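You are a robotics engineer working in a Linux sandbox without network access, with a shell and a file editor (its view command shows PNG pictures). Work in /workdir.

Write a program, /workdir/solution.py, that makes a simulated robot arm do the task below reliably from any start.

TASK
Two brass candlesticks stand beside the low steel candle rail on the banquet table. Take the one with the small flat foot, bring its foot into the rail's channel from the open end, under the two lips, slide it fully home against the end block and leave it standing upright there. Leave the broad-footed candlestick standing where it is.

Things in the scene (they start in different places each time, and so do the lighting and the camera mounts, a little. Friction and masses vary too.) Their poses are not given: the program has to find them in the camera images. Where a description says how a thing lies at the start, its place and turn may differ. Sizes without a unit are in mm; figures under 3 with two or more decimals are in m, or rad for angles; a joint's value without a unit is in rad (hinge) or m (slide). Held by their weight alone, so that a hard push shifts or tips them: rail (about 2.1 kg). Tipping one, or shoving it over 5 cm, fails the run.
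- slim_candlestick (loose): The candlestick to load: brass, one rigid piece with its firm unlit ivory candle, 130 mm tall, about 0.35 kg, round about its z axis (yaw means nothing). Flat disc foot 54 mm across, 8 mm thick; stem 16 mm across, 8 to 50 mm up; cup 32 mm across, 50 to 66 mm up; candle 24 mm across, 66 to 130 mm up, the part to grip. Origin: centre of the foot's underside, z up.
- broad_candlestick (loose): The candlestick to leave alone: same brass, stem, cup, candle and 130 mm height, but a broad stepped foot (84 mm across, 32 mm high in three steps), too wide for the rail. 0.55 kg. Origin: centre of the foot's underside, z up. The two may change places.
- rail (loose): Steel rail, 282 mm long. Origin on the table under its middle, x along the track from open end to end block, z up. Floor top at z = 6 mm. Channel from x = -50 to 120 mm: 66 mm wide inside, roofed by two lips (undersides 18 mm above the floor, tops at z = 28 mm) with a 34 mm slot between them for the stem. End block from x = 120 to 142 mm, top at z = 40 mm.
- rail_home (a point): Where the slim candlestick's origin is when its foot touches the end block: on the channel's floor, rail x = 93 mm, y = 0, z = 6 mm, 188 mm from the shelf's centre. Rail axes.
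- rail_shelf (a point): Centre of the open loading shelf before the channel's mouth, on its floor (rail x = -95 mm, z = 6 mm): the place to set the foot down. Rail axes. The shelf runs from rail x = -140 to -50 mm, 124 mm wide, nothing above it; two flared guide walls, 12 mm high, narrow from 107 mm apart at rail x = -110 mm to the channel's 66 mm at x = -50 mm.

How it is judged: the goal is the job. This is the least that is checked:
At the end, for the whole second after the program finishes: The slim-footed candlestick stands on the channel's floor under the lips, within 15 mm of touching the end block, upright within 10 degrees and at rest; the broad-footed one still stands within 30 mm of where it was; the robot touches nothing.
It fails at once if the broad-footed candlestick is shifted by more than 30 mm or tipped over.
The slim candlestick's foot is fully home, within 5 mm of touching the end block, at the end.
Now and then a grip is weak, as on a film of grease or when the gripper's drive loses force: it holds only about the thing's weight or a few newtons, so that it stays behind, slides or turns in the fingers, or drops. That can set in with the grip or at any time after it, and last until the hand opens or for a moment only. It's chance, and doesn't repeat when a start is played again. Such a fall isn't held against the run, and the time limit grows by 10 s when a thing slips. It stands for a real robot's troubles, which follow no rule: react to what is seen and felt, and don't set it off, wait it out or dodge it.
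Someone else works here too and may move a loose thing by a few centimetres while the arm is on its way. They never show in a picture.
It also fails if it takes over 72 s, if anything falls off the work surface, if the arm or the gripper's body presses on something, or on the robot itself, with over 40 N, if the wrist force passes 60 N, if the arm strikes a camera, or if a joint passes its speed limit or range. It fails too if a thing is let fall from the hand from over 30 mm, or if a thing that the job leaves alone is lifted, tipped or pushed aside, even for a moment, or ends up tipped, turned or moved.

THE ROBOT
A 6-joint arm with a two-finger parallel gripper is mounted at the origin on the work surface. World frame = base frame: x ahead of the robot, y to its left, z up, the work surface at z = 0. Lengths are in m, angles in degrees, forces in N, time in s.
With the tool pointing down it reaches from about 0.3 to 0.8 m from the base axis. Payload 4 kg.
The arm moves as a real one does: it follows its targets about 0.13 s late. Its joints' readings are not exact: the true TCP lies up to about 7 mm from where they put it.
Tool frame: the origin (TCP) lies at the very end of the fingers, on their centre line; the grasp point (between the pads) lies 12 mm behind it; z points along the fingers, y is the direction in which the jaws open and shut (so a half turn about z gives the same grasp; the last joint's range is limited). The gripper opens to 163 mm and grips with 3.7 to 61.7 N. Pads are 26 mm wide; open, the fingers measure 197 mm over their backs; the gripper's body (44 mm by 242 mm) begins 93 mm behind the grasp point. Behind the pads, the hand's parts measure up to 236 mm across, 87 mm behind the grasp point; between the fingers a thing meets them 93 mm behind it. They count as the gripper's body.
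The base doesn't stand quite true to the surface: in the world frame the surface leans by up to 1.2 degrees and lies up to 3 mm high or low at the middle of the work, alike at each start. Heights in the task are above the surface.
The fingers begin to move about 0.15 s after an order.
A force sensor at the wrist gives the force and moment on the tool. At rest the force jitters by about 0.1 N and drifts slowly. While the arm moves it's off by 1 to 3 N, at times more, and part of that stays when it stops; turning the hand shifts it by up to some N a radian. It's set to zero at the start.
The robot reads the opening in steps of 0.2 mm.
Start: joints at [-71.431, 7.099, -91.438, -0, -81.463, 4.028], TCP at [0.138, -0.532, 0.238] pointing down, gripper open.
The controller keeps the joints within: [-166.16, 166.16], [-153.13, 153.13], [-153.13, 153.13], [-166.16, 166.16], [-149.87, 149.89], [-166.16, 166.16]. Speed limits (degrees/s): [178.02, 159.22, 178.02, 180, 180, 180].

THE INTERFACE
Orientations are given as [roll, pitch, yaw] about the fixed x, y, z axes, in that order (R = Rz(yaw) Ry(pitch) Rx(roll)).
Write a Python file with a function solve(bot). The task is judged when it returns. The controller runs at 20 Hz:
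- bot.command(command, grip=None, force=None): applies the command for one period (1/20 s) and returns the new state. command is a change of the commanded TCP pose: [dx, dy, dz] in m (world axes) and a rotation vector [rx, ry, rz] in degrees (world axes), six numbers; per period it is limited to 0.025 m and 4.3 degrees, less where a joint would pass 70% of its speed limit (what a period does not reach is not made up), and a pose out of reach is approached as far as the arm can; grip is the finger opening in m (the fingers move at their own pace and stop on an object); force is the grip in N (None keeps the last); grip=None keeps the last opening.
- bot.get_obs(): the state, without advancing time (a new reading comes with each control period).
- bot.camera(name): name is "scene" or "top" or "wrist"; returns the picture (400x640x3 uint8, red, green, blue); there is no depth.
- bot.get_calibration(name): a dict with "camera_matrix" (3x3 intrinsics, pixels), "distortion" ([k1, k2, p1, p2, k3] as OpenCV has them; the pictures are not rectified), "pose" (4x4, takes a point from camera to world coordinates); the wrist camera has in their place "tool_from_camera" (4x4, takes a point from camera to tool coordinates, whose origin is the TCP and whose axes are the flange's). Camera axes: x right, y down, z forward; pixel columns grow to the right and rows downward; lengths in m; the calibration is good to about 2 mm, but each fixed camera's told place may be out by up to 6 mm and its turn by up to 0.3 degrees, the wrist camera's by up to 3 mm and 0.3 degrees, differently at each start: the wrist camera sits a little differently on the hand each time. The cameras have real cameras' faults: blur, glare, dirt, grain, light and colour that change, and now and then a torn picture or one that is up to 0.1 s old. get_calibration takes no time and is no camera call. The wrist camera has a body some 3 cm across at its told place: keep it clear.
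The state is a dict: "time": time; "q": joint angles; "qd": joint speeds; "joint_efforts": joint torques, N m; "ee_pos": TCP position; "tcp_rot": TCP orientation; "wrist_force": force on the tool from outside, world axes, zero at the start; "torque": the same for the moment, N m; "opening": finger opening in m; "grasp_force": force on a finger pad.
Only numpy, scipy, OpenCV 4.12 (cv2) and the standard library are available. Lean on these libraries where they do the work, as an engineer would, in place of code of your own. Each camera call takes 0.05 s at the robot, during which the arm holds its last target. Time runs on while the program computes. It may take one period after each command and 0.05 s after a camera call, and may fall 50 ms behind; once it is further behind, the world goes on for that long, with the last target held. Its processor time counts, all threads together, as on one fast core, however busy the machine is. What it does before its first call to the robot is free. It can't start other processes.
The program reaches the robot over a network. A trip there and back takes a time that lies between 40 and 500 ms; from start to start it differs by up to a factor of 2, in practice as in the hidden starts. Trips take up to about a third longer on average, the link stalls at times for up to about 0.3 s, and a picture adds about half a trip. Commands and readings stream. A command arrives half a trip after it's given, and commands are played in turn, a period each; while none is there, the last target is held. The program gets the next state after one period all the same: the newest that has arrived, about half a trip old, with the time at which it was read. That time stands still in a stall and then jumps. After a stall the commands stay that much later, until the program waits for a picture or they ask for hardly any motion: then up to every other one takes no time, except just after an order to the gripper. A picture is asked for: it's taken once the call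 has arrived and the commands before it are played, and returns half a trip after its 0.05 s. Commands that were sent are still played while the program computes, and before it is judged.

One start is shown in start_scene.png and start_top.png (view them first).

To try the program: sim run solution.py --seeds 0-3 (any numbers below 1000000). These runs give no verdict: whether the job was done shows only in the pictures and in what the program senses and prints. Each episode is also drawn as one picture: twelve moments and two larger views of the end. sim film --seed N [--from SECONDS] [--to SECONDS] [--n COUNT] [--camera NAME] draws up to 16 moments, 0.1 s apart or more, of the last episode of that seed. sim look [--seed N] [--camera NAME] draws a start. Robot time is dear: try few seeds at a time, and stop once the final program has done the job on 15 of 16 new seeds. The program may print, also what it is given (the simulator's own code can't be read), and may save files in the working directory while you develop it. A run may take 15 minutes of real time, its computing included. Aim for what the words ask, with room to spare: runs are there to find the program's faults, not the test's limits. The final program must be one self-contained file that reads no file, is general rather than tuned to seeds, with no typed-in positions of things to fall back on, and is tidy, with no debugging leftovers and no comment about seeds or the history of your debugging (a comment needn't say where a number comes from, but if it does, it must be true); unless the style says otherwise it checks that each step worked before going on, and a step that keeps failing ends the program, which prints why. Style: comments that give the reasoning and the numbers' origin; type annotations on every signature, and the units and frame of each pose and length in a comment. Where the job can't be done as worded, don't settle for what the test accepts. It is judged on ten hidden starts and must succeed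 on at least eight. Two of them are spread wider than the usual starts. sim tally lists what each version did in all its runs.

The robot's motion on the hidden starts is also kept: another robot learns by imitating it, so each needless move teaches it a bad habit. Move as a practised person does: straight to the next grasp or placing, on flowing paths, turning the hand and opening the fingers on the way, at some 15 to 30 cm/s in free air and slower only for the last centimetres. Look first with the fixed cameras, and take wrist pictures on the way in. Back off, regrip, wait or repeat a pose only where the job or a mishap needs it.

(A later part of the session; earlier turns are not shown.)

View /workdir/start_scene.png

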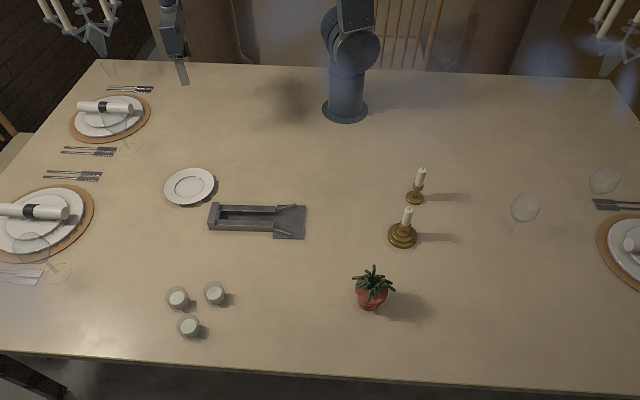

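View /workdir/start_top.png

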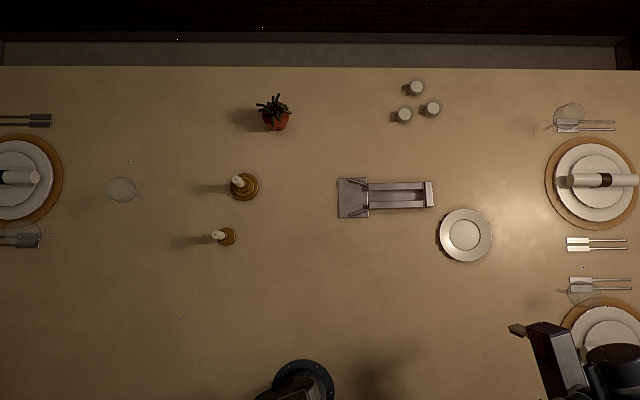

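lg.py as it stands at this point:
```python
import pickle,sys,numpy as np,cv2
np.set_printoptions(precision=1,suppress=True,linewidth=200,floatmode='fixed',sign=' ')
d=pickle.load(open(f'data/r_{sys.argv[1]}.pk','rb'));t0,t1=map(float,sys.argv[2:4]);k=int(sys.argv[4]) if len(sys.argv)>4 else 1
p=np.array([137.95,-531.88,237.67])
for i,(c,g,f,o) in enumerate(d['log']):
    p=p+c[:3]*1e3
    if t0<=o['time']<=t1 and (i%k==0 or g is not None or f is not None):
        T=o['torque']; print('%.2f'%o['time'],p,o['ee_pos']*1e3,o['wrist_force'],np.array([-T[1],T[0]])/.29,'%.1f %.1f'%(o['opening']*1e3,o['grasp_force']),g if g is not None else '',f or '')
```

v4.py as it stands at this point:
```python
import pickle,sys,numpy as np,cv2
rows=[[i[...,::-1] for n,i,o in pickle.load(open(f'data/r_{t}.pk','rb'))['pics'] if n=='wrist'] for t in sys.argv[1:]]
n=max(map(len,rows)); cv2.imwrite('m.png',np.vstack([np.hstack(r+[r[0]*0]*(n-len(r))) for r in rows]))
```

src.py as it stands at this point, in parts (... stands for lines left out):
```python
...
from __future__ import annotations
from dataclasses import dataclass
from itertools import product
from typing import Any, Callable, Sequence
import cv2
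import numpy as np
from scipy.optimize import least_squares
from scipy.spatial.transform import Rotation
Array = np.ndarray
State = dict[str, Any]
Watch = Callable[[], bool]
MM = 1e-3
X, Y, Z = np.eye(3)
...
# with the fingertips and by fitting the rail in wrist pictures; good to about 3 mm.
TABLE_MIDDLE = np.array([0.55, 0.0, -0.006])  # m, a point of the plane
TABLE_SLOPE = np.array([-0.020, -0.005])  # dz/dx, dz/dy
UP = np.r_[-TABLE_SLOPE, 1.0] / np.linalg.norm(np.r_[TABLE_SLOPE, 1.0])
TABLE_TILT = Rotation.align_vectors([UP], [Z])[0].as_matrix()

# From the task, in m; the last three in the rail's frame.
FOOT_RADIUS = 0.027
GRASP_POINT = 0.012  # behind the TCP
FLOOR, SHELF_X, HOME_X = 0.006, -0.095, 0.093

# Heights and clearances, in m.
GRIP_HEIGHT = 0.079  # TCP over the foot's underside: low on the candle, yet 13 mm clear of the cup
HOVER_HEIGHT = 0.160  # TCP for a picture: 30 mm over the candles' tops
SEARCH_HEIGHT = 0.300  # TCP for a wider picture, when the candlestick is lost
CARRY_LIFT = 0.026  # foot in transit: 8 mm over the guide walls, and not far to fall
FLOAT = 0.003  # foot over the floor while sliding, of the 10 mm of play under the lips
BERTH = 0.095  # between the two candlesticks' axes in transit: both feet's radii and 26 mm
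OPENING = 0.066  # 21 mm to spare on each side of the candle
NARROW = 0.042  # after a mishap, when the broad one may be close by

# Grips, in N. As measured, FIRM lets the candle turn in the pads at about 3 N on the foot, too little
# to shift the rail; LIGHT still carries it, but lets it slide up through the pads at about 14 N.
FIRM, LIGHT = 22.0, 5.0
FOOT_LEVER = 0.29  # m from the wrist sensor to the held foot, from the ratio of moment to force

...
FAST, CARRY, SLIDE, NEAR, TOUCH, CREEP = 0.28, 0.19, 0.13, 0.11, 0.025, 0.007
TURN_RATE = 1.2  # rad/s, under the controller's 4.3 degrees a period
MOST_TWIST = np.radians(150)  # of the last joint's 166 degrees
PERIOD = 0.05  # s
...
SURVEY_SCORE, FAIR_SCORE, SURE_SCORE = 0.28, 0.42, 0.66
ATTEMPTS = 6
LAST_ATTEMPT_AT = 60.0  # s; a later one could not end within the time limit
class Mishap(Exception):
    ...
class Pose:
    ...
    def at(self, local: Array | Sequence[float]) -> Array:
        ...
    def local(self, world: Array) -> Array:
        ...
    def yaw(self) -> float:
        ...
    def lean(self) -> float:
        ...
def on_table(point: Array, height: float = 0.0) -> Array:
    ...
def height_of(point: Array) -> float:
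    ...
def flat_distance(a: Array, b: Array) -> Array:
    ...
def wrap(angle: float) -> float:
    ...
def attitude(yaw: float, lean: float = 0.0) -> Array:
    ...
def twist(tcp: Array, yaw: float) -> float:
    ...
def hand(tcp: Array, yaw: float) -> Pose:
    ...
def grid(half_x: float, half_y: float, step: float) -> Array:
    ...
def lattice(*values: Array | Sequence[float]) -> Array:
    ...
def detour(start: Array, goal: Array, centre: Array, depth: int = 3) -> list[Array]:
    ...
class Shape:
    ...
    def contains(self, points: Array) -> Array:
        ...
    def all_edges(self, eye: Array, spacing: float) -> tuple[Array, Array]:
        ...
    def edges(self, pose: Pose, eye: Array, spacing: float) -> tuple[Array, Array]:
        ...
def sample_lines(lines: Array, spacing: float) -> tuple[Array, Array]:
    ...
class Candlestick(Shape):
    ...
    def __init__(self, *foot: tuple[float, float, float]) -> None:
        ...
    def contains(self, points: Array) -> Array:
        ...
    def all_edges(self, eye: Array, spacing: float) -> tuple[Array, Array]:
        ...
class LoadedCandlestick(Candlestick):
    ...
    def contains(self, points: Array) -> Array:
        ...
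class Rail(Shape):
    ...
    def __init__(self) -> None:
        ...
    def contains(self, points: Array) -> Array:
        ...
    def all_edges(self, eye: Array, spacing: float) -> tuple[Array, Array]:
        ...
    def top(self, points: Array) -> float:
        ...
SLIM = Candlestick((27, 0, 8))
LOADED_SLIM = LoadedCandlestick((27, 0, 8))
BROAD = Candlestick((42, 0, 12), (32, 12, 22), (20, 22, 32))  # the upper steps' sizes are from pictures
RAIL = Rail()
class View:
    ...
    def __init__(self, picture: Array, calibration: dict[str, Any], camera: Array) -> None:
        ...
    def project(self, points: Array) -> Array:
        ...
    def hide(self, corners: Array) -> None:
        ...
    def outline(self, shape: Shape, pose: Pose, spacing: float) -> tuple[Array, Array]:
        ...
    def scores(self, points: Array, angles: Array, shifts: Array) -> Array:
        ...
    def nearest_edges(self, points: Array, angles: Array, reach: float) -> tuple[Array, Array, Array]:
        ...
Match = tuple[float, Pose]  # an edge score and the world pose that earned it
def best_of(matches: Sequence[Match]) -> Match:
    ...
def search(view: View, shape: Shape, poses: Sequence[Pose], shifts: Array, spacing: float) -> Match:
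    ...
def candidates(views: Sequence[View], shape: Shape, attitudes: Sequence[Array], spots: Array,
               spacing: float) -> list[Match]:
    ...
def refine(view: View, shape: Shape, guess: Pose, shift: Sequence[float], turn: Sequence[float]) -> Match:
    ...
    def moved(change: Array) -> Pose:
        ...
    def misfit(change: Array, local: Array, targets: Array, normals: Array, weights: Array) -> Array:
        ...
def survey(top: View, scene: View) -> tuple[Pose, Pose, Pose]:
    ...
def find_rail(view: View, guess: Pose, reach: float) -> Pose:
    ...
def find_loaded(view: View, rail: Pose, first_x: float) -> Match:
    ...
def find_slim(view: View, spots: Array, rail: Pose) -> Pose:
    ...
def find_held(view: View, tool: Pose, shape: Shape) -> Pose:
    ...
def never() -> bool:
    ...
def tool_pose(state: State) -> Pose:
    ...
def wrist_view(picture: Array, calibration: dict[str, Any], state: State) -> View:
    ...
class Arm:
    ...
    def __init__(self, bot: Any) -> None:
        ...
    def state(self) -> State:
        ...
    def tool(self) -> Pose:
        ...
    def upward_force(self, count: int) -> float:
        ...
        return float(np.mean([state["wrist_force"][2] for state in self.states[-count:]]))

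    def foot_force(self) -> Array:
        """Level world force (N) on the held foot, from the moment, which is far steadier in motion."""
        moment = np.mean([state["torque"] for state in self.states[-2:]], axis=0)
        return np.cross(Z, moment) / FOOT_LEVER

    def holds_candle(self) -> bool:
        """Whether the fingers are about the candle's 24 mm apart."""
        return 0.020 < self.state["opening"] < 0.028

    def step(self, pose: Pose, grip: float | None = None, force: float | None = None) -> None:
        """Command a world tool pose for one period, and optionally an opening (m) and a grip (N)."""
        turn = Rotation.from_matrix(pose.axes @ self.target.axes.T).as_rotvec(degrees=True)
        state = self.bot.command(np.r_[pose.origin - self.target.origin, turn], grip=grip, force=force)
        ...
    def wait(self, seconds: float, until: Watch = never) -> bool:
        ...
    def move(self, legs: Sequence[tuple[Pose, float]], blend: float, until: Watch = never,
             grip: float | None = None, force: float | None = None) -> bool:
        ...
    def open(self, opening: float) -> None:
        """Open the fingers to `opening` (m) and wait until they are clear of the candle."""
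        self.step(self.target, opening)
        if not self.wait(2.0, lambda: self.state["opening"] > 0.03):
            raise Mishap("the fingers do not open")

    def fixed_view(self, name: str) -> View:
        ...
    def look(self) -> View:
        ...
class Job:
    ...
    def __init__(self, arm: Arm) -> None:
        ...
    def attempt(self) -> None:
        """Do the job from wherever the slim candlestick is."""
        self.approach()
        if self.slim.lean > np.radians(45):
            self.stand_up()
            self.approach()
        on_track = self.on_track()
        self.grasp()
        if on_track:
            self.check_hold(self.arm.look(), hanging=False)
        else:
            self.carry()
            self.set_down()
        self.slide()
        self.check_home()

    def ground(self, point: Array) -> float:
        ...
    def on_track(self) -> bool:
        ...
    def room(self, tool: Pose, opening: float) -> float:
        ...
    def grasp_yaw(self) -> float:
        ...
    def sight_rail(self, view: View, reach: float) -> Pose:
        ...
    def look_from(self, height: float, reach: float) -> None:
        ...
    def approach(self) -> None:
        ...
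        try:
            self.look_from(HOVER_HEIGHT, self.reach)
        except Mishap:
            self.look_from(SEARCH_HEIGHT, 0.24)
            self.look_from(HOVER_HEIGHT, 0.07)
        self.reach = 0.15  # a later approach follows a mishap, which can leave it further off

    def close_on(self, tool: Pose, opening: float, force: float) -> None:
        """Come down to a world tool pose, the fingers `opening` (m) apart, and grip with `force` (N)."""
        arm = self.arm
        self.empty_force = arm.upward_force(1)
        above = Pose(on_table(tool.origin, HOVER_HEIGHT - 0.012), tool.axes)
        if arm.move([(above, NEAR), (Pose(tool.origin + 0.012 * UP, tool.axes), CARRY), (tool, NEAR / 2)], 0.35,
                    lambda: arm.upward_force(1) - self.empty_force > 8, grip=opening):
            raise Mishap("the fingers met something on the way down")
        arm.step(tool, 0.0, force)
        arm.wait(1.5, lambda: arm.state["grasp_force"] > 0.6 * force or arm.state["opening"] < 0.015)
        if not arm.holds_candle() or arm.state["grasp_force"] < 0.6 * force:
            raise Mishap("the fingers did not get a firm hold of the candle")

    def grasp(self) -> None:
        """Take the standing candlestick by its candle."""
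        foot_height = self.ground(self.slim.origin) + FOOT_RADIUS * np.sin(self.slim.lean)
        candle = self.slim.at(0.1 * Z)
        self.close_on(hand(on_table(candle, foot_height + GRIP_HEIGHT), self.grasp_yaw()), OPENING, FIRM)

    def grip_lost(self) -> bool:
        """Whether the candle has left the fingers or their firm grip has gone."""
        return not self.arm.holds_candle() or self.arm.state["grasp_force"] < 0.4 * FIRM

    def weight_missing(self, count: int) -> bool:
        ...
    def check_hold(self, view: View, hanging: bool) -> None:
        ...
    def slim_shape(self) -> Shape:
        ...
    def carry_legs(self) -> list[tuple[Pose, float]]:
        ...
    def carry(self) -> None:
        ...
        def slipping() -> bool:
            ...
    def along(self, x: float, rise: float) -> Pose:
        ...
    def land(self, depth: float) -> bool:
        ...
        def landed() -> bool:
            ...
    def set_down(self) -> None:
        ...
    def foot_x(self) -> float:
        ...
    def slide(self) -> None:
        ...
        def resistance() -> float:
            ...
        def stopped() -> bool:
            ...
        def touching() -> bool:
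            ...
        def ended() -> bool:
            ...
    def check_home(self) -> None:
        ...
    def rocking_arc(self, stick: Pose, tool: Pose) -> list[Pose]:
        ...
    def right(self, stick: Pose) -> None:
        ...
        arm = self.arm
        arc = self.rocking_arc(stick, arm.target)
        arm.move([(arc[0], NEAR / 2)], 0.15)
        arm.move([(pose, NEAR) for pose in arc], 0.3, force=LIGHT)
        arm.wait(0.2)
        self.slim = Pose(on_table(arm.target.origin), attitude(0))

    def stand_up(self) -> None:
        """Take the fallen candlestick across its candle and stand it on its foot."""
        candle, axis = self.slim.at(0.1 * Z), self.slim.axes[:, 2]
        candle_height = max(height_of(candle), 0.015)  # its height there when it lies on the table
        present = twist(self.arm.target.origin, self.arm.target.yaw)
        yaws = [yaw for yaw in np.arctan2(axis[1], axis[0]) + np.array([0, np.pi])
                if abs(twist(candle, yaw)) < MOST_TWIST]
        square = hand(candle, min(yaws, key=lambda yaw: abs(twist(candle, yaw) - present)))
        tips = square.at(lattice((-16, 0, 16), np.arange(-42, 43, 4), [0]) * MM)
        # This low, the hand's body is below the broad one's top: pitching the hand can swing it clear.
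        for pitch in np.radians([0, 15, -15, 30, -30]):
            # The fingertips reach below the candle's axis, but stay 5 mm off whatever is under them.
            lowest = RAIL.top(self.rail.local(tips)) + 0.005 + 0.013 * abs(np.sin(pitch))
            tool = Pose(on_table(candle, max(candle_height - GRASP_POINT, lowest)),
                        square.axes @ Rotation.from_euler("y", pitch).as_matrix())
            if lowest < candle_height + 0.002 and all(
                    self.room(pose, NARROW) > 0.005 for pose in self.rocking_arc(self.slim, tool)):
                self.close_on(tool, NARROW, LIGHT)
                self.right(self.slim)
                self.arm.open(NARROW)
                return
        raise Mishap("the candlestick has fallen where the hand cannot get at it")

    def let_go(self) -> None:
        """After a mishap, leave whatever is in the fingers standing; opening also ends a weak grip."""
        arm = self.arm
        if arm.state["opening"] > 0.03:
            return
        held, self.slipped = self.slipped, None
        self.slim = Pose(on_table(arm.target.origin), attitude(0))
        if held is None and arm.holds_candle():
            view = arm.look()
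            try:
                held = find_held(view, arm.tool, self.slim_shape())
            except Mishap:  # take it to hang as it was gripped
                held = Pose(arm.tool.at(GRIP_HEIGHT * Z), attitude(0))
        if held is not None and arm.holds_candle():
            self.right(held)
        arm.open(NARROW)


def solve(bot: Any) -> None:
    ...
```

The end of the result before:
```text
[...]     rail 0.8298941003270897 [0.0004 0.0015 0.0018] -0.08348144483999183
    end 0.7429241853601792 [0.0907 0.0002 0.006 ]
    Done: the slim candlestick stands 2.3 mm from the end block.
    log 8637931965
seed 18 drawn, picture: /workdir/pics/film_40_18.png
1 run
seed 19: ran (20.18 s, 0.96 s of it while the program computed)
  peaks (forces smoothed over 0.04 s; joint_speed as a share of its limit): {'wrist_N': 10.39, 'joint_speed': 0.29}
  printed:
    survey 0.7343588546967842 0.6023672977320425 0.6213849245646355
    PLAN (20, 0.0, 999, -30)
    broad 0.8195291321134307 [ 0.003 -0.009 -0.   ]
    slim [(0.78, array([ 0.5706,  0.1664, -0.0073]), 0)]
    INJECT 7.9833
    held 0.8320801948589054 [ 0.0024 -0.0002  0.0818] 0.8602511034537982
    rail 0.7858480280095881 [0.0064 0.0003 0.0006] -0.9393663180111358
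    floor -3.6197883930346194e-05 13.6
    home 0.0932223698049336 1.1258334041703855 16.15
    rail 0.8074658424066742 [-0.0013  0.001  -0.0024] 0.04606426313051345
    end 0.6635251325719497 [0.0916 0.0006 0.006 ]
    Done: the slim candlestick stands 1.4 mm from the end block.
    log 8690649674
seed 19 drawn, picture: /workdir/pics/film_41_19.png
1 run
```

```bash
cd /workdir; python3 lg.py 8637931965 15.5 20.3 2; python3 lg.py 8637931965 23.5 25.5 2;  sim film --seed 18 --from 16 --to 26 --n 16 --camera wrist
```

```text
15.55 [ 586.6  264.5   31.8] [ 584.9  265.0  117.0] [ 0.3  1.5 -0.8] [ 0.3  0.7] 42.0 0.0  
15.64 [ 586.6  264.5   16.0] [ 586.1  265.3  102.6] [ 0.7  0.4 -1.9] [ 0.5  0.7] 42.0 0.0  
15.72 [ 586.5  264.5    6.3] [ 586.4  265.0   89.2] [ 2.1 -0.6 -0.8] [ 0.4  0.6] 42.0 0.0  
15.85 [ 586.4  264.5    1.3] [ 586.4  264.8   66.4] [-0.8  0.2  0.2] [ 0.4  0.7] 42.0 0.0  
15.95 [586.4 264.5  -0.8] [ 586.2  264.6   48.3] [ 0.9  0.0  1.4] [ 0.3  0.6] 42.0 0.0  
16.02 [586.4 264.5  -1.2] [ 586.5  264.7   35.0] [-0.4 -1.4  0.5] [ 0.4  0.7] 42.0 0.0  
16.10 [586.4 264.5  -1.2] [ 586.2  264.6   22.4] [ 0.2  1.2 -1.5] [ 0.4  0.8] 42.0 0.0 0.0 5.0
16.15 [586.4 264.5  -1.2] [ 585.9  264.3   15.2] [ 0.7  0.1 -1.3] [ 0.3  0.8] 42.0 0.0  
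16.25 [586.4 264.5  -1.2] [ 585.5  264.1    5.6] [ 0.1  0.1 -0.6] [ 0.4  0.7] 42.0 0.0  
16.33 [586.4 264.5  -1.2] [ 585.9  264.3    2.0] [ 0.5 -0.3 -0.6] [ 0.3  0.7] 42.0 0.0  
16.44 [586.4 264.5  -1.2] [ 586.5  264.7    0.8] [-0.3 -0.0 -0.1] [ 0.3  0.6] 42.0 0.0  
16.54 [586.4 264.5  -1.2] [ 586.8  264.8    0.7] [ 0.0 -0.4 -0.1] [ 0.3  0.7] 42.0 0.0  
16.65 [586.4 264.5  -1.2] [ 586.8  264.8    0.6] [-0.1 -0.3  0.0] [ 0.3  0.6] 32.6 0.0  
16.75 [586.4 264.5  -1.2] [ 586.8  264.7    0.4] [ 0.0  0.8  1.8] [ 0.2  1.2] 23.9 5.0  
16.83 [586.4 264.5  -1.2] [ 586.8  264.6    0.3] [ 0.0  1.4  4.0] [ 0.0  1.2] 23.9 5.0  
16.89 [586.4 264.4  -0.9] [ 586.8  264.5    0.2] [ 0.3 -0.2  0.5] [ 0.4  0.7] 23.9 5.0  5.0
16.94 [ 586.3  264.1    0.3] [ 586.7  264.3    0.0] [ 0.1  0.1  0.5] [ 0.4  0.8] 23.9 5.0  
17.04 [ 585.8  262.5    7.0] [586.6 264.0  -0.4] [-0.1  0.2  0.5] [ 0.4  0.7] 23.9 5.0  
17.13 [ 585.0  259.9   17.3] [586.5 263.9  -0.5] [ 0.2  0.2  0.7] [ 0.4  0.8] 23.9 5.0  
17.24 [ 583.8  256.3   27.6] [586.5 263.9  -0.5] [ 0.2  0.3  0.5] [ 0.3  0.8] 23.9 5.0  
17.33 [ 582.2  251.6   37.3] [586.5 263.8  -0.6] [ 0.3  0.1  0.7] [ 0.5  0.8] 23.9 5.0  
17.44 [ 580.3  246.2   46.6] [ 585.6  262.4    1.3] [ 0.3 -0.5 -2.0] [ 0.5  1.0] 23.9 5.0  
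17.49 [ 578.0  239.7   55.1] [ 584.7  261.1    4.9] [ 0.7  0.3 -2.4] [ 0.4  0.8] 23.7 5.0  
17.64 [ 575.5  232.5   63.0] [ 584.9  257.9   23.0] [ 0.7  1.1  0.5] [ 0.4  0.7] 3.6 0.0  
17.75 [ 572.6  224.6   69.9] [ 583.7  253.6   34.8] [-1.1  0.9  0.7] [ 0.3  0.8] 0.5 0.0  
17.85 [ 569.5  216.0   76.0] [ 581.6  248.2   44.0] [-0.7  0.3 -0.5] [ 0.3  0.7] 0.5 0.0  
17.95 [ 566.1  206.9   81.1] [ 579.3  241.9   52.4] [ 0.6  0.0 -0.1] [ 0.2  0.7] 0.5 0.0  
18.04 [ 562.6  197.3   85.1] [ 576.9  235.6   59.8] [ 1.1 -0.3  0.4] [ 0.3  0.7] 0.5 0.0  
18.12 [ 558.9  187.5   88.1] [ 574.7  229.4   66.1] [ 0.6  0.8  2.0] [ 0.3  0.7] 0.5 0.0  
18.18 [ 555.1  177.4   89.9] [ 573.3  225.4   69.6] [ 1.5  0.6  1.5] [ 0.3  0.6] 0.5 0.0  
18.27 [ 551.3  167.2   90.7] [ 570.5  217.7   75.3] [-0.1 -1.5  0.6] [ 0.3  0.7] 0.5 0.0  
18.43 [ 547.4  157.0   90.2] [ 564.7  203.0   83.4] [-0.2 -0.5 -0.7] [ 0.4  0.6] 0.5 0.0  
18.53 [ 543.9  147.7   89.0] [ 560.3  192.3   87.4] [-0.2 -0.3  0.4] [ 0.2  0.5] 0.5 0.0  
18.63 [ 542.0  142.7   88.3] [ 557.9  184.8   89.7] [ 0.5  0.4  0.3] [ 0.3  0.7] 0.5 0.0  
18.73 [ 541.7  141.9   88.2] [ 554.9  176.1   90.6] [-0.3 -0.9 -0.3] [ 0.3  0.7] 0.5 0.0  
18.84 [ 541.7  141.9   88.2] [ 550.5  165.0   91.0] [ 0.1  0.1 -0.7] [ 0.3  0.7] 0.5 0.0  
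18.93 [ 541.7  141.9   88.2] [ 547.0  155.6   90.7] [-0.1 -0.4 -0.4] [ 0.4  0.6] 0.5 0.0  
18.98 [ 541.7  141.9   88.2] [ 545.2  150.9   90.4] [-0.1  0.4  0.7] [ 0.2  0.6] 0.5 0.0 0.042 
19.02 [ 541.7  141.9   88.2] [ 544.1  148.1   90.1] [ 0.5 -0.1  0.6] [ 0.3  0.6] 0.5 0.0  
19.13 [ 541.7  141.9   88.2] [ 541.8  142.2   89.5] [ 0.2 -1.0 -0.4] [ 0.3  0.6] 0.5 0.0  
19.23 [ 541.7  141.9   88.2] [ 541.9  141.4   89.3] [ 0.2  0.1 -0.2] [ 0.4  0.7] 0.5 0.0  
19.35 [ 541.7  141.9   88.2] [ 542.0  141.4   89.3] [ 0.2 -0.0  0.3] [ 0.3  0.7] 0.5 0.0  
19.43 [ 541.7  141.9   88.2] [ 542.0  141.4   89.3] [ 0.2 -0.0  0.2] [ 0.3  0.7] 0.5 0.0  
19.52 [ 541.7  141.9   88.2] [ 542.0  141.4   89.3] [ 0.2 -0.0  0.1] [ 0.4  0.7] 9.8 0.0  
19.62 [ 541.7  141.9   88.2] [ 542.0  141.4   89.3] [ 0.1 -0.0  0.0] [ 0.3  0.7] 26.6 0.0  
19.73 [ 541.7  141.9   88.3] [ 542.0  141.4   89.3] [ 0.2 -0.1  0.3] [ 0.4  0.7] 40.5 0.0  
19.78 [ 541.7  141.9   90.6] [ 542.0  141.4   89.3] [ 0.1 -0.0  0.0] [ 0.3  0.7] 41.4 0.0  
19.88 [ 541.7  141.9   98.4] [ 542.0  141.4   89.3] [ 0.1  0.0  0.1] [ 0.4  0.7] 42.0 0.0  
20.05 [ 541.7  141.9  112.7] [ 542.0  141.4   89.3] [ 0.1 -0.1  0.3] [ 0.3  0.7] 42.0 0.0  
20.15 [ 541.7  141.9  129.7] [ 542.0  141.4   89.3] [ 0.1 -0.1  0.3] [ 0.3  0.8] 42.0 0.0  
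20.25 [ 541.9  141.9  143.1] [ 541.9  141.4   89.4] [ 0.5  0.2 -0.5] [ 0.5  0.7] 42.0 0.0  
23.57 [ 568.3  214.5  144.3] [ 553.2  167.7  149.9] [ 1.2 -0.6  1.6] [ 0.1  0.0] 65.9 0.0  
23.68 [ 571.9  224.8  143.2] [ 556.6  178.7  148.2] [ 0.1 -0.4  0.6] [ 0.1  0.0] 66.1 0.0  
23.74 [ 575.5  235.1  142.1] [ 558.7  185.6  147.4] [ 0.3 -0.9  0.9] [ 0.1 -0.0] 66.1 0.0  
23.86 [ 579.2  245.4  141.0] [ 562.8  197.7  146.5] [ 0.1 -1.2  0.5] [-0.0 -0.0] 66.1 0.0  
23.93 [ 582.7  255.5  139.5] [ 565.2  204.6  146.0] [ 0.3 -1.5 -1.5] [ 0.0 -0.0] 66.1 0.0  
24.07 [ 585.4  263.0  133.3] [ 570.6  220.0  144.5] [ 0.2 -0.9  0.8] [ 0.1  0.0] 66.1 0.0  
24.18 [ 586.4  265.7  120.2] [ 574.2  230.1  143.3] [ 0.7 -0.6  1.3] [ 0.0  0.0] 66.1 0.0  
24.27 [ 586.5  265.8  107.8] [ 577.5  239.7  142.2] [-0.6 -0.4  0.9] [ 0.2  0.0] 66.1 0.0  
24.38 [ 586.4  265.8  101.0] [ 580.4  248.0  141.2] [-0.3  0.2 -0.1] [ 0.0 -0.0] 66.1 0.0  
24.45 [ 586.3  265.8   97.6] [ 582.9  254.7  140.1] [ 0.4  0.0  0.8] [ 0.1 -0.0] 66.1 0.0  
24.55 [ 586.3  265.8   96.6] [ 585.3  261.8  134.4] [-0.3  0.6  0.6] [ 0.1  0.1] 66.1 0.0  
24.66 [ 586.3  265.8   96.6] [ 587.8  265.8  121.6] [ 0.5  0.5  0.3] [ 0.2  0.1] 66.1 0.0 0.0 22.0
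24.77 [ 586.3  265.8   96.6] [ 587.0  265.6  108.4] [ 0.0  0.2  0.2] [ 0.1 -0.0] 66.1 0.0  
24.85 [ 586.3  265.8   96.6] [ 585.9  265.0  101.8] [ 0.2  0.6 -0.5] [ 0.1 -0.1] 66.1 0.0  
24.94 [ 586.3  265.8   96.6] [ 586.0  265.1   98.9] [ 0.4  0.0 -0.5] [ 0.1 -0.1] 66.1 0.0  
25.07 [ 586.3  265.8   96.6] [ 586.8  265.5   98.5] [ 0.7 -0.1  0.2] [ 0.1 -0.0] 66.1 0.0  
25.17 [ 586.3  265.8   96.6] [ 586.9  265.5   98.5] [ 0.7  0.0  0.2] [ 0.0  0.0] 56.7 0.0  
25.26 [ 586.3  265.8   96.6] [ 587.0  265.5   98.4] [ 0.5  0.1  0.3] [ 0.0  0.0] 39.8 0.0  
25.38 [ 586.3  265.8   96.6] [ 586.6  265.4   97.8] [-0.0  0.4  0.0] [ 0.1  0.0] 17.0 0.0  
25.46 [ 586.3  265.8   96.6] [ 586.5  265.3   97.5] [ 0.2 -0.0  0.0] [-0.0 -0.1] 3.6 0.0 0.042 
picture: /workdir/pics/part_0_18.png
```

```bash
cd /workdir; python3 - <<'E'
s=open('src.py').read()
def rep(a,b):
    global s
    assert s.count(a)==1,a
    s=s.replace(a,b)
rep('''            self.stand_up()
            self.approach()
''','''            self.stand_up()
            self.approach()
            if self.slim.lean > np.radians(45):
                raise Mishap("the candlestick fell over again")
''')
rep('''        """Take the fallen candlestick across its candle and stand it on its foot."""
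        candle, axis = self.slim.at(0.1 * Z), self.slim.axes[:, 2]
        candle_height = max(height_of(candle), 0.015)  # its height there when it lies on the table''','''        """Stand the fallen candlestick up by its cup; the candle lies too low for a sure grip."""
        cup, axis = self.slim.at(0.058 * Z), self.slim.axes[:, 2]
        cup_height = max(height_of(cup), 0.020)  # the least it can be, lying on the bare table''')
a=s.index("    def stand_up"); b=s.index("    def let_go")
t=s[a:b].replace("candle_height","cup_height").replace("twist(candle","twist(cup").replace("hand(candle","hand(cup").replace("on_table(candle","on_table(cup").replace("the candle's axis","the cup's axis").replace("lowest < cup_height + 0.002","lowest < cup_height").replace("close_on(tool, NARROW, LIGHT)","close_on(tool, NARROW, CUP, LIGHT)").replace("(-42, 43, 4)","(-44, 45, 4)")
s=s[:a]+t+s[b:]
rep("NARROW = 0.042","NARROW = 0.048")
rep("FOOT_RADIUS = 0.027\n","FOOT_RADIUS = 0.027\nCANDLE, CUP = 0.024, 0.032  # diameters\n")
rep('''    def holds_candle(self) -> bool:
        """Whether the fingers are about the candle's 24 mm apart."""
        return 0.020 < self.state["opening"] < 0.028''','''    def holds(self, width: float) -> bool:
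        """Whether the fingers are about `width` (m) apart."""
        return abs(self.state["opening"] - width) < 0.004''')
rep('''def close_on(self, tool: Pose, opening: float, force: float) -> None:
        """Come down to a world tool pose, the fingers `opening` (m) apart, and grip with `force` (N)."""''','''def close_on(self, tool: Pose, opening: float, width: float, force: float) -> None:
        """Come down to a world tool pose at `opening` (m) and grip a part of `width` (m) with `force` (N)."""''')
rep('''if not arm.holds_candle() or arm.state["grasp_force"] < 0.6 * force:
            raise Mishap("the fingers did not get a firm hold of the candle")''','''if not arm.holds(width) or arm.state["grasp_force"] < 0.6 * force:
            raise Mishap("the fingers did not get a firm hold")''')
s=s.replace("holds_candle()","holds(CANDLE)")
rep("OPENING, FIRM)","OPENING, CANDLE, FIRM)")
rep('''self.state["opening"] > 0.03):''','''self.state["opening"] > CUP + 0.004):''')
rep('''arm.state["opening"] > 0.03:''','''arm.state["opening"] > CUP + 0.004:''')
rep("wait until they are clear of the candle.","wait until they are clear of the candlestick.")
open('src.py','w').write(s)
E
mk(){ rm -f data/lock*; cat src.py harness.py > dev.py; sed "s/@PLAN@/$1/" inject.py >> dev.py; }
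mk "[(22,.06,999,-58)]"; sim run dev.py --seeds 16;  mk "[(12,.06,999,58)]"; sim run dev.py --seeds 18; mk "[(26,.06,999,-58)]"; sim run dev.py --seeds 19
```

```text
seed 16: ran (33.35 s, 2.16 s of it while the program computed)
  peaks (forces smoothed over 0.04 s; joint_speed as a share of its limit): {'wrist_N': 32.29, 'joint_speed': 0.38}; upsets: ['slim_candlestick was moved 20 mm at 4.5 s']
  printed:
    survey 0.5690342809112979 0.5470194946279952 0.5395035419358856
    PLAN (22, 0.06, 999, -58)
    broad 0.6124907412771451 [ 0.      0.01   -0.0001]
    slim [(0.74, array([ 0.601 ,  0.3034, -0.0083]), 0)]
    INJECT 8.525
    At 11.9 s the candlestick left the fingers.
    broad 0.6154000854492188 [-0.      0.0004 -0.    ]
    slim [(0.43, array([ 0.6065,  0.327 , -0.0087]), 0), (0.0, array([ 0.4652, -0.0216,  0.0018]), 0), (0.59, array([ 0.6075,  0.3255, -0.001 ]), 11), (0.19, array([0.5969, 0.4075, 0.0198]), 99)]
    held 0.7072293920424378 [0.0159 0.0003 0.0827] 4.1569938918569
    At 18.1 s the candlestick slipped in the fingers.
    broad 0.7892384208371287 [-0.003  -0.012   0.0001]
    slim [(0.69, array([ 0.5981,  0.2571, -0.0082]), 0)]
    held 0.8367883967257094 [-0.      0.0002  0.0795] 0.15848023816821374
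    rail 0.8063649071587456 [ 0.0024 -0.0027  0.0022] -2.6826308927177607
    floor 0.0004999999999999991 26.725
    home 0.09271644437118982 0.6624783067727715 29.1417
    rail 0.8105409920933735 [-0.0009  0.0009  0.0018] -0.019227927269085253
    end 0.7035515826681386 [ 0.0924 -0.0008  0.006 ]
    Done: the slim candlestick stands 0.6 mm from the end block.
    log 8758844476
seed 16 drawn, picture: /workdir/pics/film_42_16.png
1 run
seed 18: ran (62.27 s, 13.03 s of it while the program computed)
  peaks (forces smoothed over 0.04 s; joint_speed as a share of its limit): {'wrist_N': 9.43, 'joint_speed': 0.39}; upsets: ['slim_candlestick was moved 35 mm at 4.9 s']
  printed:
    survey 0.7090872375058457 0.6035650291856351 0.5997832875575341
    PLAN (12, 0.06, 999, 58)
    broad 0.6431034564971924 [-0.003  -0.006   0.0001]
    slim [(0.75, array([ 0.5646,  0.2146, -0.0101]), 1)]
    INJECT 8.2583
    At 11.7 s the candlestick left the fingers.
    broad 0.6793281480621437 [ 0.0016  0.0006 -0.    ]
    slim [(0.3, array([ 0.5772,  0.1874, -0.0077]), 0), (0.0, array([ 0.6575, -0.0678, -0.0018]), 0), (0.34, array([ 0.5804,  0.2448, -0.0147]), 19), (0.66, array([0.5522, 0.1711, 0.0165]), 97)]
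    broad 0.2693868497522866 [-0.056  -0.019   0.0012]
    slim [(0.23, array([ 0.6201,  0.187 , -0.0083]), 0), (0.03, array([ 0.65  , -0.0873, -0.0016]), 0), (0.21, array([0.6148, 0.1945, 0.0014]), 11), (0.71, array([0.5336, 0.1246, 0.018 ]), 97)]
    At 20.5 s the candlestick fell over again.
    broad 0.5856175529309355 [-0.004  -0.003   0.0001]
    slim [(0.27, array([ 0.6398, -0.0203, -0.0077]), 0), (0.0, array([ 0.6575, -0.0678, -0.0018]), 0), (0.28, array([ 0.638 , -0.0193,  0.0003]), 10), (0.67, array([0.5335, 0.1247, 0.0191]), 97)]
    broad 0.24255984253678586 [-0.0705 -0.0609  0.0017]
    slim [(0.32, array([ 0.521 ,  0.1017, -0.006 ]), 0), (0.08, array([ 0.6468, -0.1002, -0.0014]), 0), (0.34, array([ 0.5213,  0.0975, -0.0044]), 20), (0.71, array([0.5172, 0.0835, 0.0181]), 97)]
    At 30.3 s the candlestick fell over again.
    broad 0.36271204948425295 [-0.0025  0.0069  0.    ]
    slim [(0.33, array([ 0.5421,  0.0985, -0.0064]), 0), (0.02, array([ 0.646 , -0.0964, -0.0014]), 0), (0.18, array([ 0.5338,  0.1102, -0.0012]), 6), (0.67, array([0.5166, 0.0825, 0.0191]), 97)]
    broad 0.24787630919354184 [-0.1595 -0.1269  0.0038]
    slim [(0.28, array([ 0.5154,  0.0926, -0.0056]), 0), (-0.01, array([ 0.6493, -0.1085, -0.0014]), 0), (0.32, array([ 0.5215,  0.09  , -0.0027]), 6), (0.71, array([0.5011, 0.0451, 0.0197]), 97)]
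    At 39.9 s the candlestick fell over again.
    broad 0.20775060422692745 [-0.0215 -0.2435  0.0016]
    slim [(0.34, array([ 0.5265,  0.0603, -0.0059]), 0), (0.08, array([ 0.6504, -0.1012, -0.0015]), 0), (0.25, array([ 0.516 ,  0.0726, -0.0069]), 6), (0.69, array([0.5002, 0.0442, 0.021 ]), 97)]
    broad 0.23766471118461796 [-0.1038 -0.1415  0.0028]
    slim [(0.2, array([ 0.5703,  0.0623, -0.0067]), 0), (-0.04, array([ 0.6439, -0.1111, -0.0013]), 0), (0.31, array([0.5255, 0.0172, 0.019 ]), 8), (0.67, array([0.484 , 0.0036, 0.0216]), 97)]
    At 49.8 s the candlestick fell over again.
    broad 0.19377646783385613 [-0.0366 -0.339   0.0024]
    slim [(0.33, array([ 0.509 ,  0.0184, -0.0054]), 0), (0.0, array([ 0.6487, -0.1087, -0.0014]), 0), (0.22, array([ 0.499 ,  0.0309, -0.0035]), 6), (0.69, array([0.4831, 0.0025, 0.0212]), 97)]
    broad 0.2749655246734619 [-0.121  -0.1851  0.0033]
    slim [(0.39, array([ 0.5086, -0.0276, -0.0051]), 0), (-0.09, array([ 0.6471, -0.1159, -0.0014]), 0), (0.4, array([ 0.5081, -0.0267, -0.0005]), 5), (0.7, array([ 0.4661, -0.0406,  0.0215]), 97)]
    At 59.3 s the candlestick fell over again.
    Giving up: the steps named above keep failing.
    log 8785482181
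seed 18 drawn, picture: /workdir/pics/film_43_18.png
1 run
seed 19: ran (33.19 s, 1.98 s of it while the program computed)
  peaks (forces smoothed over 0.04 s; joint_speed as a share of its limit): {'wrist_N': 11.05, 'joint_speed': 0.38}
  printed:
    survey 0.7343588546967842 0.6023672977320425 0.6213849245646355
    PLAN (26, 0.06, 999, -58)
    broad 0.8090666075010557 [ 0.003 -0.009 -0.   ]
    slim [(0.77, array([ 0.5708,  0.1663, -0.0073]), 0)]
    INJECT 8.1167
    At 11.5 s the candlestick left the fingers.
    broad 0.2577550209174722 [-0.0122 -0.2867  0.0017]
    slim [(0.29, array([ 0.5794,  0.0895, -0.0071]), 0), (0.0, array([ 0.5775, -0.1108,  0.    ]), 0), (0.41, array([0.5967, 0.0904, 0.0002]), 13), (0.5, array([0.5956, 0.0679, 0.0214]), 98)]
    broad 0.2811470169452984 [-0.0064 -0.2059  0.0012]
    slim [(0.78, array([ 0.6055,  0.0958, -0.0076]), 0)]
    held 0.8242372349330357 [-0.0002 -0.0001  0.0803] 0.898196311695965
    rail 0.8092444104947307 [0.0062 0.0006 0.0005] -0.9640542879914693
    floor -0.00017752988984312334 26.5583
    home 0.09278678903609291 0.6489464693468207 29.05
    rail 0.7877971907307331 [-0.001   0.0005 -0.0032] -0.02559700808334693
    end 0.6874284098919173 [0.0913 0.0012 0.006 ]
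    Done: the slim candlestick stands 1.7 mm from the end block.
    log 8834381727
seed 19 drawn, picture: /workdir/pics/film_44_19.png
1 run
```

```bash
cd /workdir; python3 lg.py 8785482181 25.0 28.6 2; sim film --seed 18 --from 25.5 --to 28.5 --n 16 --camera scene; python3 v4.py 8758844476; python3 -c "
import cv2;i=cv2.imread('m.png');cv2.imwrite('m.png',i[:,640:1920])"; ls -t pics | head -1
```

View /workdir/m.png

```text
25.05 [ 554.3  178.8   63.9] [ 556.7  180.5  144.9] [ 1.3 -0.2  1.4] [ 0.1 -0.0] 48.7 0.0  
25.14 [ 554.4  178.8   44.9] [ 555.9  179.3  131.0] [ 1.1 -0.3  0.7] [ 0.1 -0.1] 48.1 0.0  
25.23 [ 554.4  178.8   26.9] [ 553.6  178.1  114.9] [-0.4 -0.8  0.8] [-0.1 -0.1] 48.0 0.0  
25.35 [ 554.4  178.8   13.6] [ 554.6  178.4   96.5] [ 0.5  0.5  0.7] [ 0.1 -0.0] 48.0 0.0  
25.43 [ 554.3  178.8    6.2] [ 554.8  178.4   81.4] [-0.1  0.8 -0.3] [ 0.1 -0.1] 48.0 0.0  
25.53 [ 554.2  178.8    2.4] [ 554.4  178.3   62.0] [-0.5  0.1 -1.2] [ 0.1 -0.0] 48.0 0.0  
25.62 [ 554.2  178.8    1.2] [ 554.2  178.2   44.5] [ 0.4 -0.4  0.5] [ 0.0  0.0] 48.0 0.0  
25.74 [ 554.2  178.8    1.2] [ 553.7  178.0   24.1] [ 0.9  1.0  0.9] [ 0.1  0.0] 48.0 0.0 0.0 5.0
25.84 [ 554.2  178.8    1.2] [ 553.2  177.9   11.7] [-0.0  0.1 -0.2] [ 0.1 -0.0] 48.0 0.0  
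25.95 [ 554.2  178.8    1.2] [ 553.7  178.0    5.2] [ 0.6 -0.2 -0.9] [ 0.1 -0.0] 48.0 0.0  
26.02 [ 554.2  178.8    1.2] [ 554.3  178.3    3.6] [ 0.0 -0.3  0.1] [ 0.1  0.1] 48.0 0.0  
26.13 [ 554.2  178.8    1.2] [ 554.8  178.5    3.1] [ 0.1  0.1  0.3] [ 0.1  0.0] 48.0 0.0  
26.24 [ 554.2  178.8    1.2] [ 554.9  178.5    3.0] [-0.2  0.0  0.3] [ 0.1 -0.0] 44.7 0.0  
26.31 [ 554.2  178.8    1.2] [ 554.9  178.5    3.0] [-0.1  0.1  0.3] [ 0.1 -0.0] 34.4 0.0  
26.41 [ 554.2  178.8    1.2] [ 554.9  178.5    2.8] [ 0.3 -0.2  4.7] [ 0.2 -0.1] 31.9 5.0  
26.55 [ 554.2  178.8    1.2] [ 554.9  178.5    2.7] [ 0.1 -0.1  6.4] [ 0.2 -0.0] 31.9 5.0  
26.60 [ 554.2  178.7    1.4] [ 554.9  178.5    2.7] [ 0.4 -0.2  6.4] [ 0.2 -0.0] 31.9 5.0  5.0
26.62 [ 554.0  178.2    2.6] [ 554.9  178.5    2.7] [ 0.2 -0.1  6.5] [ 0.2 -0.1] 31.9 5.0  
26.74 [ 553.0  175.4    8.8] [ 554.9  178.5    2.7] [ 0.4 -0.0  6.4] [ 0.2 -0.1] 31.9 5.0  
26.84 [ 551.3  170.4   18.0] [ 554.9  178.5    2.7] [ 0.4 -0.1  6.4] [ 0.2 -0.0] 31.9 5.0  
26.95 [ 548.9  164.0   26.4] [ 554.9  178.5    2.7] [ 0.2 -0.2  6.5] [ 0.2 -0.1] 31.9 5.0  
27.04 [ 546.0  156.2   33.6] [ 554.9  178.4    2.7] [-0.5  2.6  5.8] [-0.2  1.8] 31.9 5.0  
27.13 [ 542.7  147.5   39.2] [ 553.8  176.8    3.9] [ 1.0  0.5 -3.7] [ 0.3  0.3] 31.9 5.0  
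27.24 [ 539.1  138.0   43.1] [ 550.5  171.8   11.3] [-0.4 -0.6 -3.8] [-0.0  0.3] 31.9 5.0  
27.32 [ 535.2  128.0   45.2] [ 549.8  167.7   19.6] [ 0.1 -0.5 -3.5] [ 0.0  0.1] 31.9 5.0  
27.41 [ 531.3  117.9   45.5] [ 548.8  161.9   29.3] [ 0.4  1.1 -2.1] [ 0.1  0.2] 31.9 5.0  
27.54 [ 527.4  107.9   43.9] [ 545.0  151.2   38.6] [ 1.1 -0.3 -2.2] [ 0.2  0.3] 31.9 5.0  
27.62 [ 524.3  100.2   41.6] [ 542.0  144.3   41.7] [ 0.9  0.9 -2.0] [ 0.1  0.2] 31.9 5.0  
27.68 [ 523.2   97.3   40.6] [ 539.6  138.7   43.5] [ 1.0  1.1 -3.6] [ 0.1  0.2] 31.9 5.0  
27.81 [ 523.1   97.1   40.6] [ 534.2  125.8   45.9] [ 1.3 -0.4 -2.0] [ 0.2  0.1] 31.9 5.0  
27.93 [ 523.1   97.1   40.6] [ 529.0  114.2   45.7] [ 0.6  0.2 -1.0] [ 0.0  0.4] 31.9 5.0  
28.05 [ 523.1   97.1   40.6] [ 526.5  104.1   44.4] [ 1.2  2.0  7.7] [ 0.7  1.7] 31.9 5.0 0.048 
28.14 [ 523.1   97.1   40.6] [ 524.6   98.9   43.4] [ 1.1  2.1  6.6] [ 0.7  1.4] 31.9 5.0  
28.26 [ 523.1   97.1   40.6] [ 523.4   96.7   42.4] [ 1.0  1.5  5.1] [ 0.6  1.1] 31.9 5.0  
28.36 [ 523.1   97.1   40.6] [ 523.4   96.6   42.3] [ 0.8  1.3  3.9] [ 0.3  0.8] 31.9 5.0  
28.43 [ 523.1   97.1   40.6] [ 523.4   96.6   42.3] [ 0.6  1.5  3.9] [-0.0  1.0] 31.9 5.0  
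28.52 [ 523.1   97.1   40.6] [ 523.4   96.3   42.1] [ 0.3  0.1 -0.2] [ 0.1 -0.0] 34.9 0.0  
picture: /workdir/pics/part_1_18.png
part_1_18.png
```

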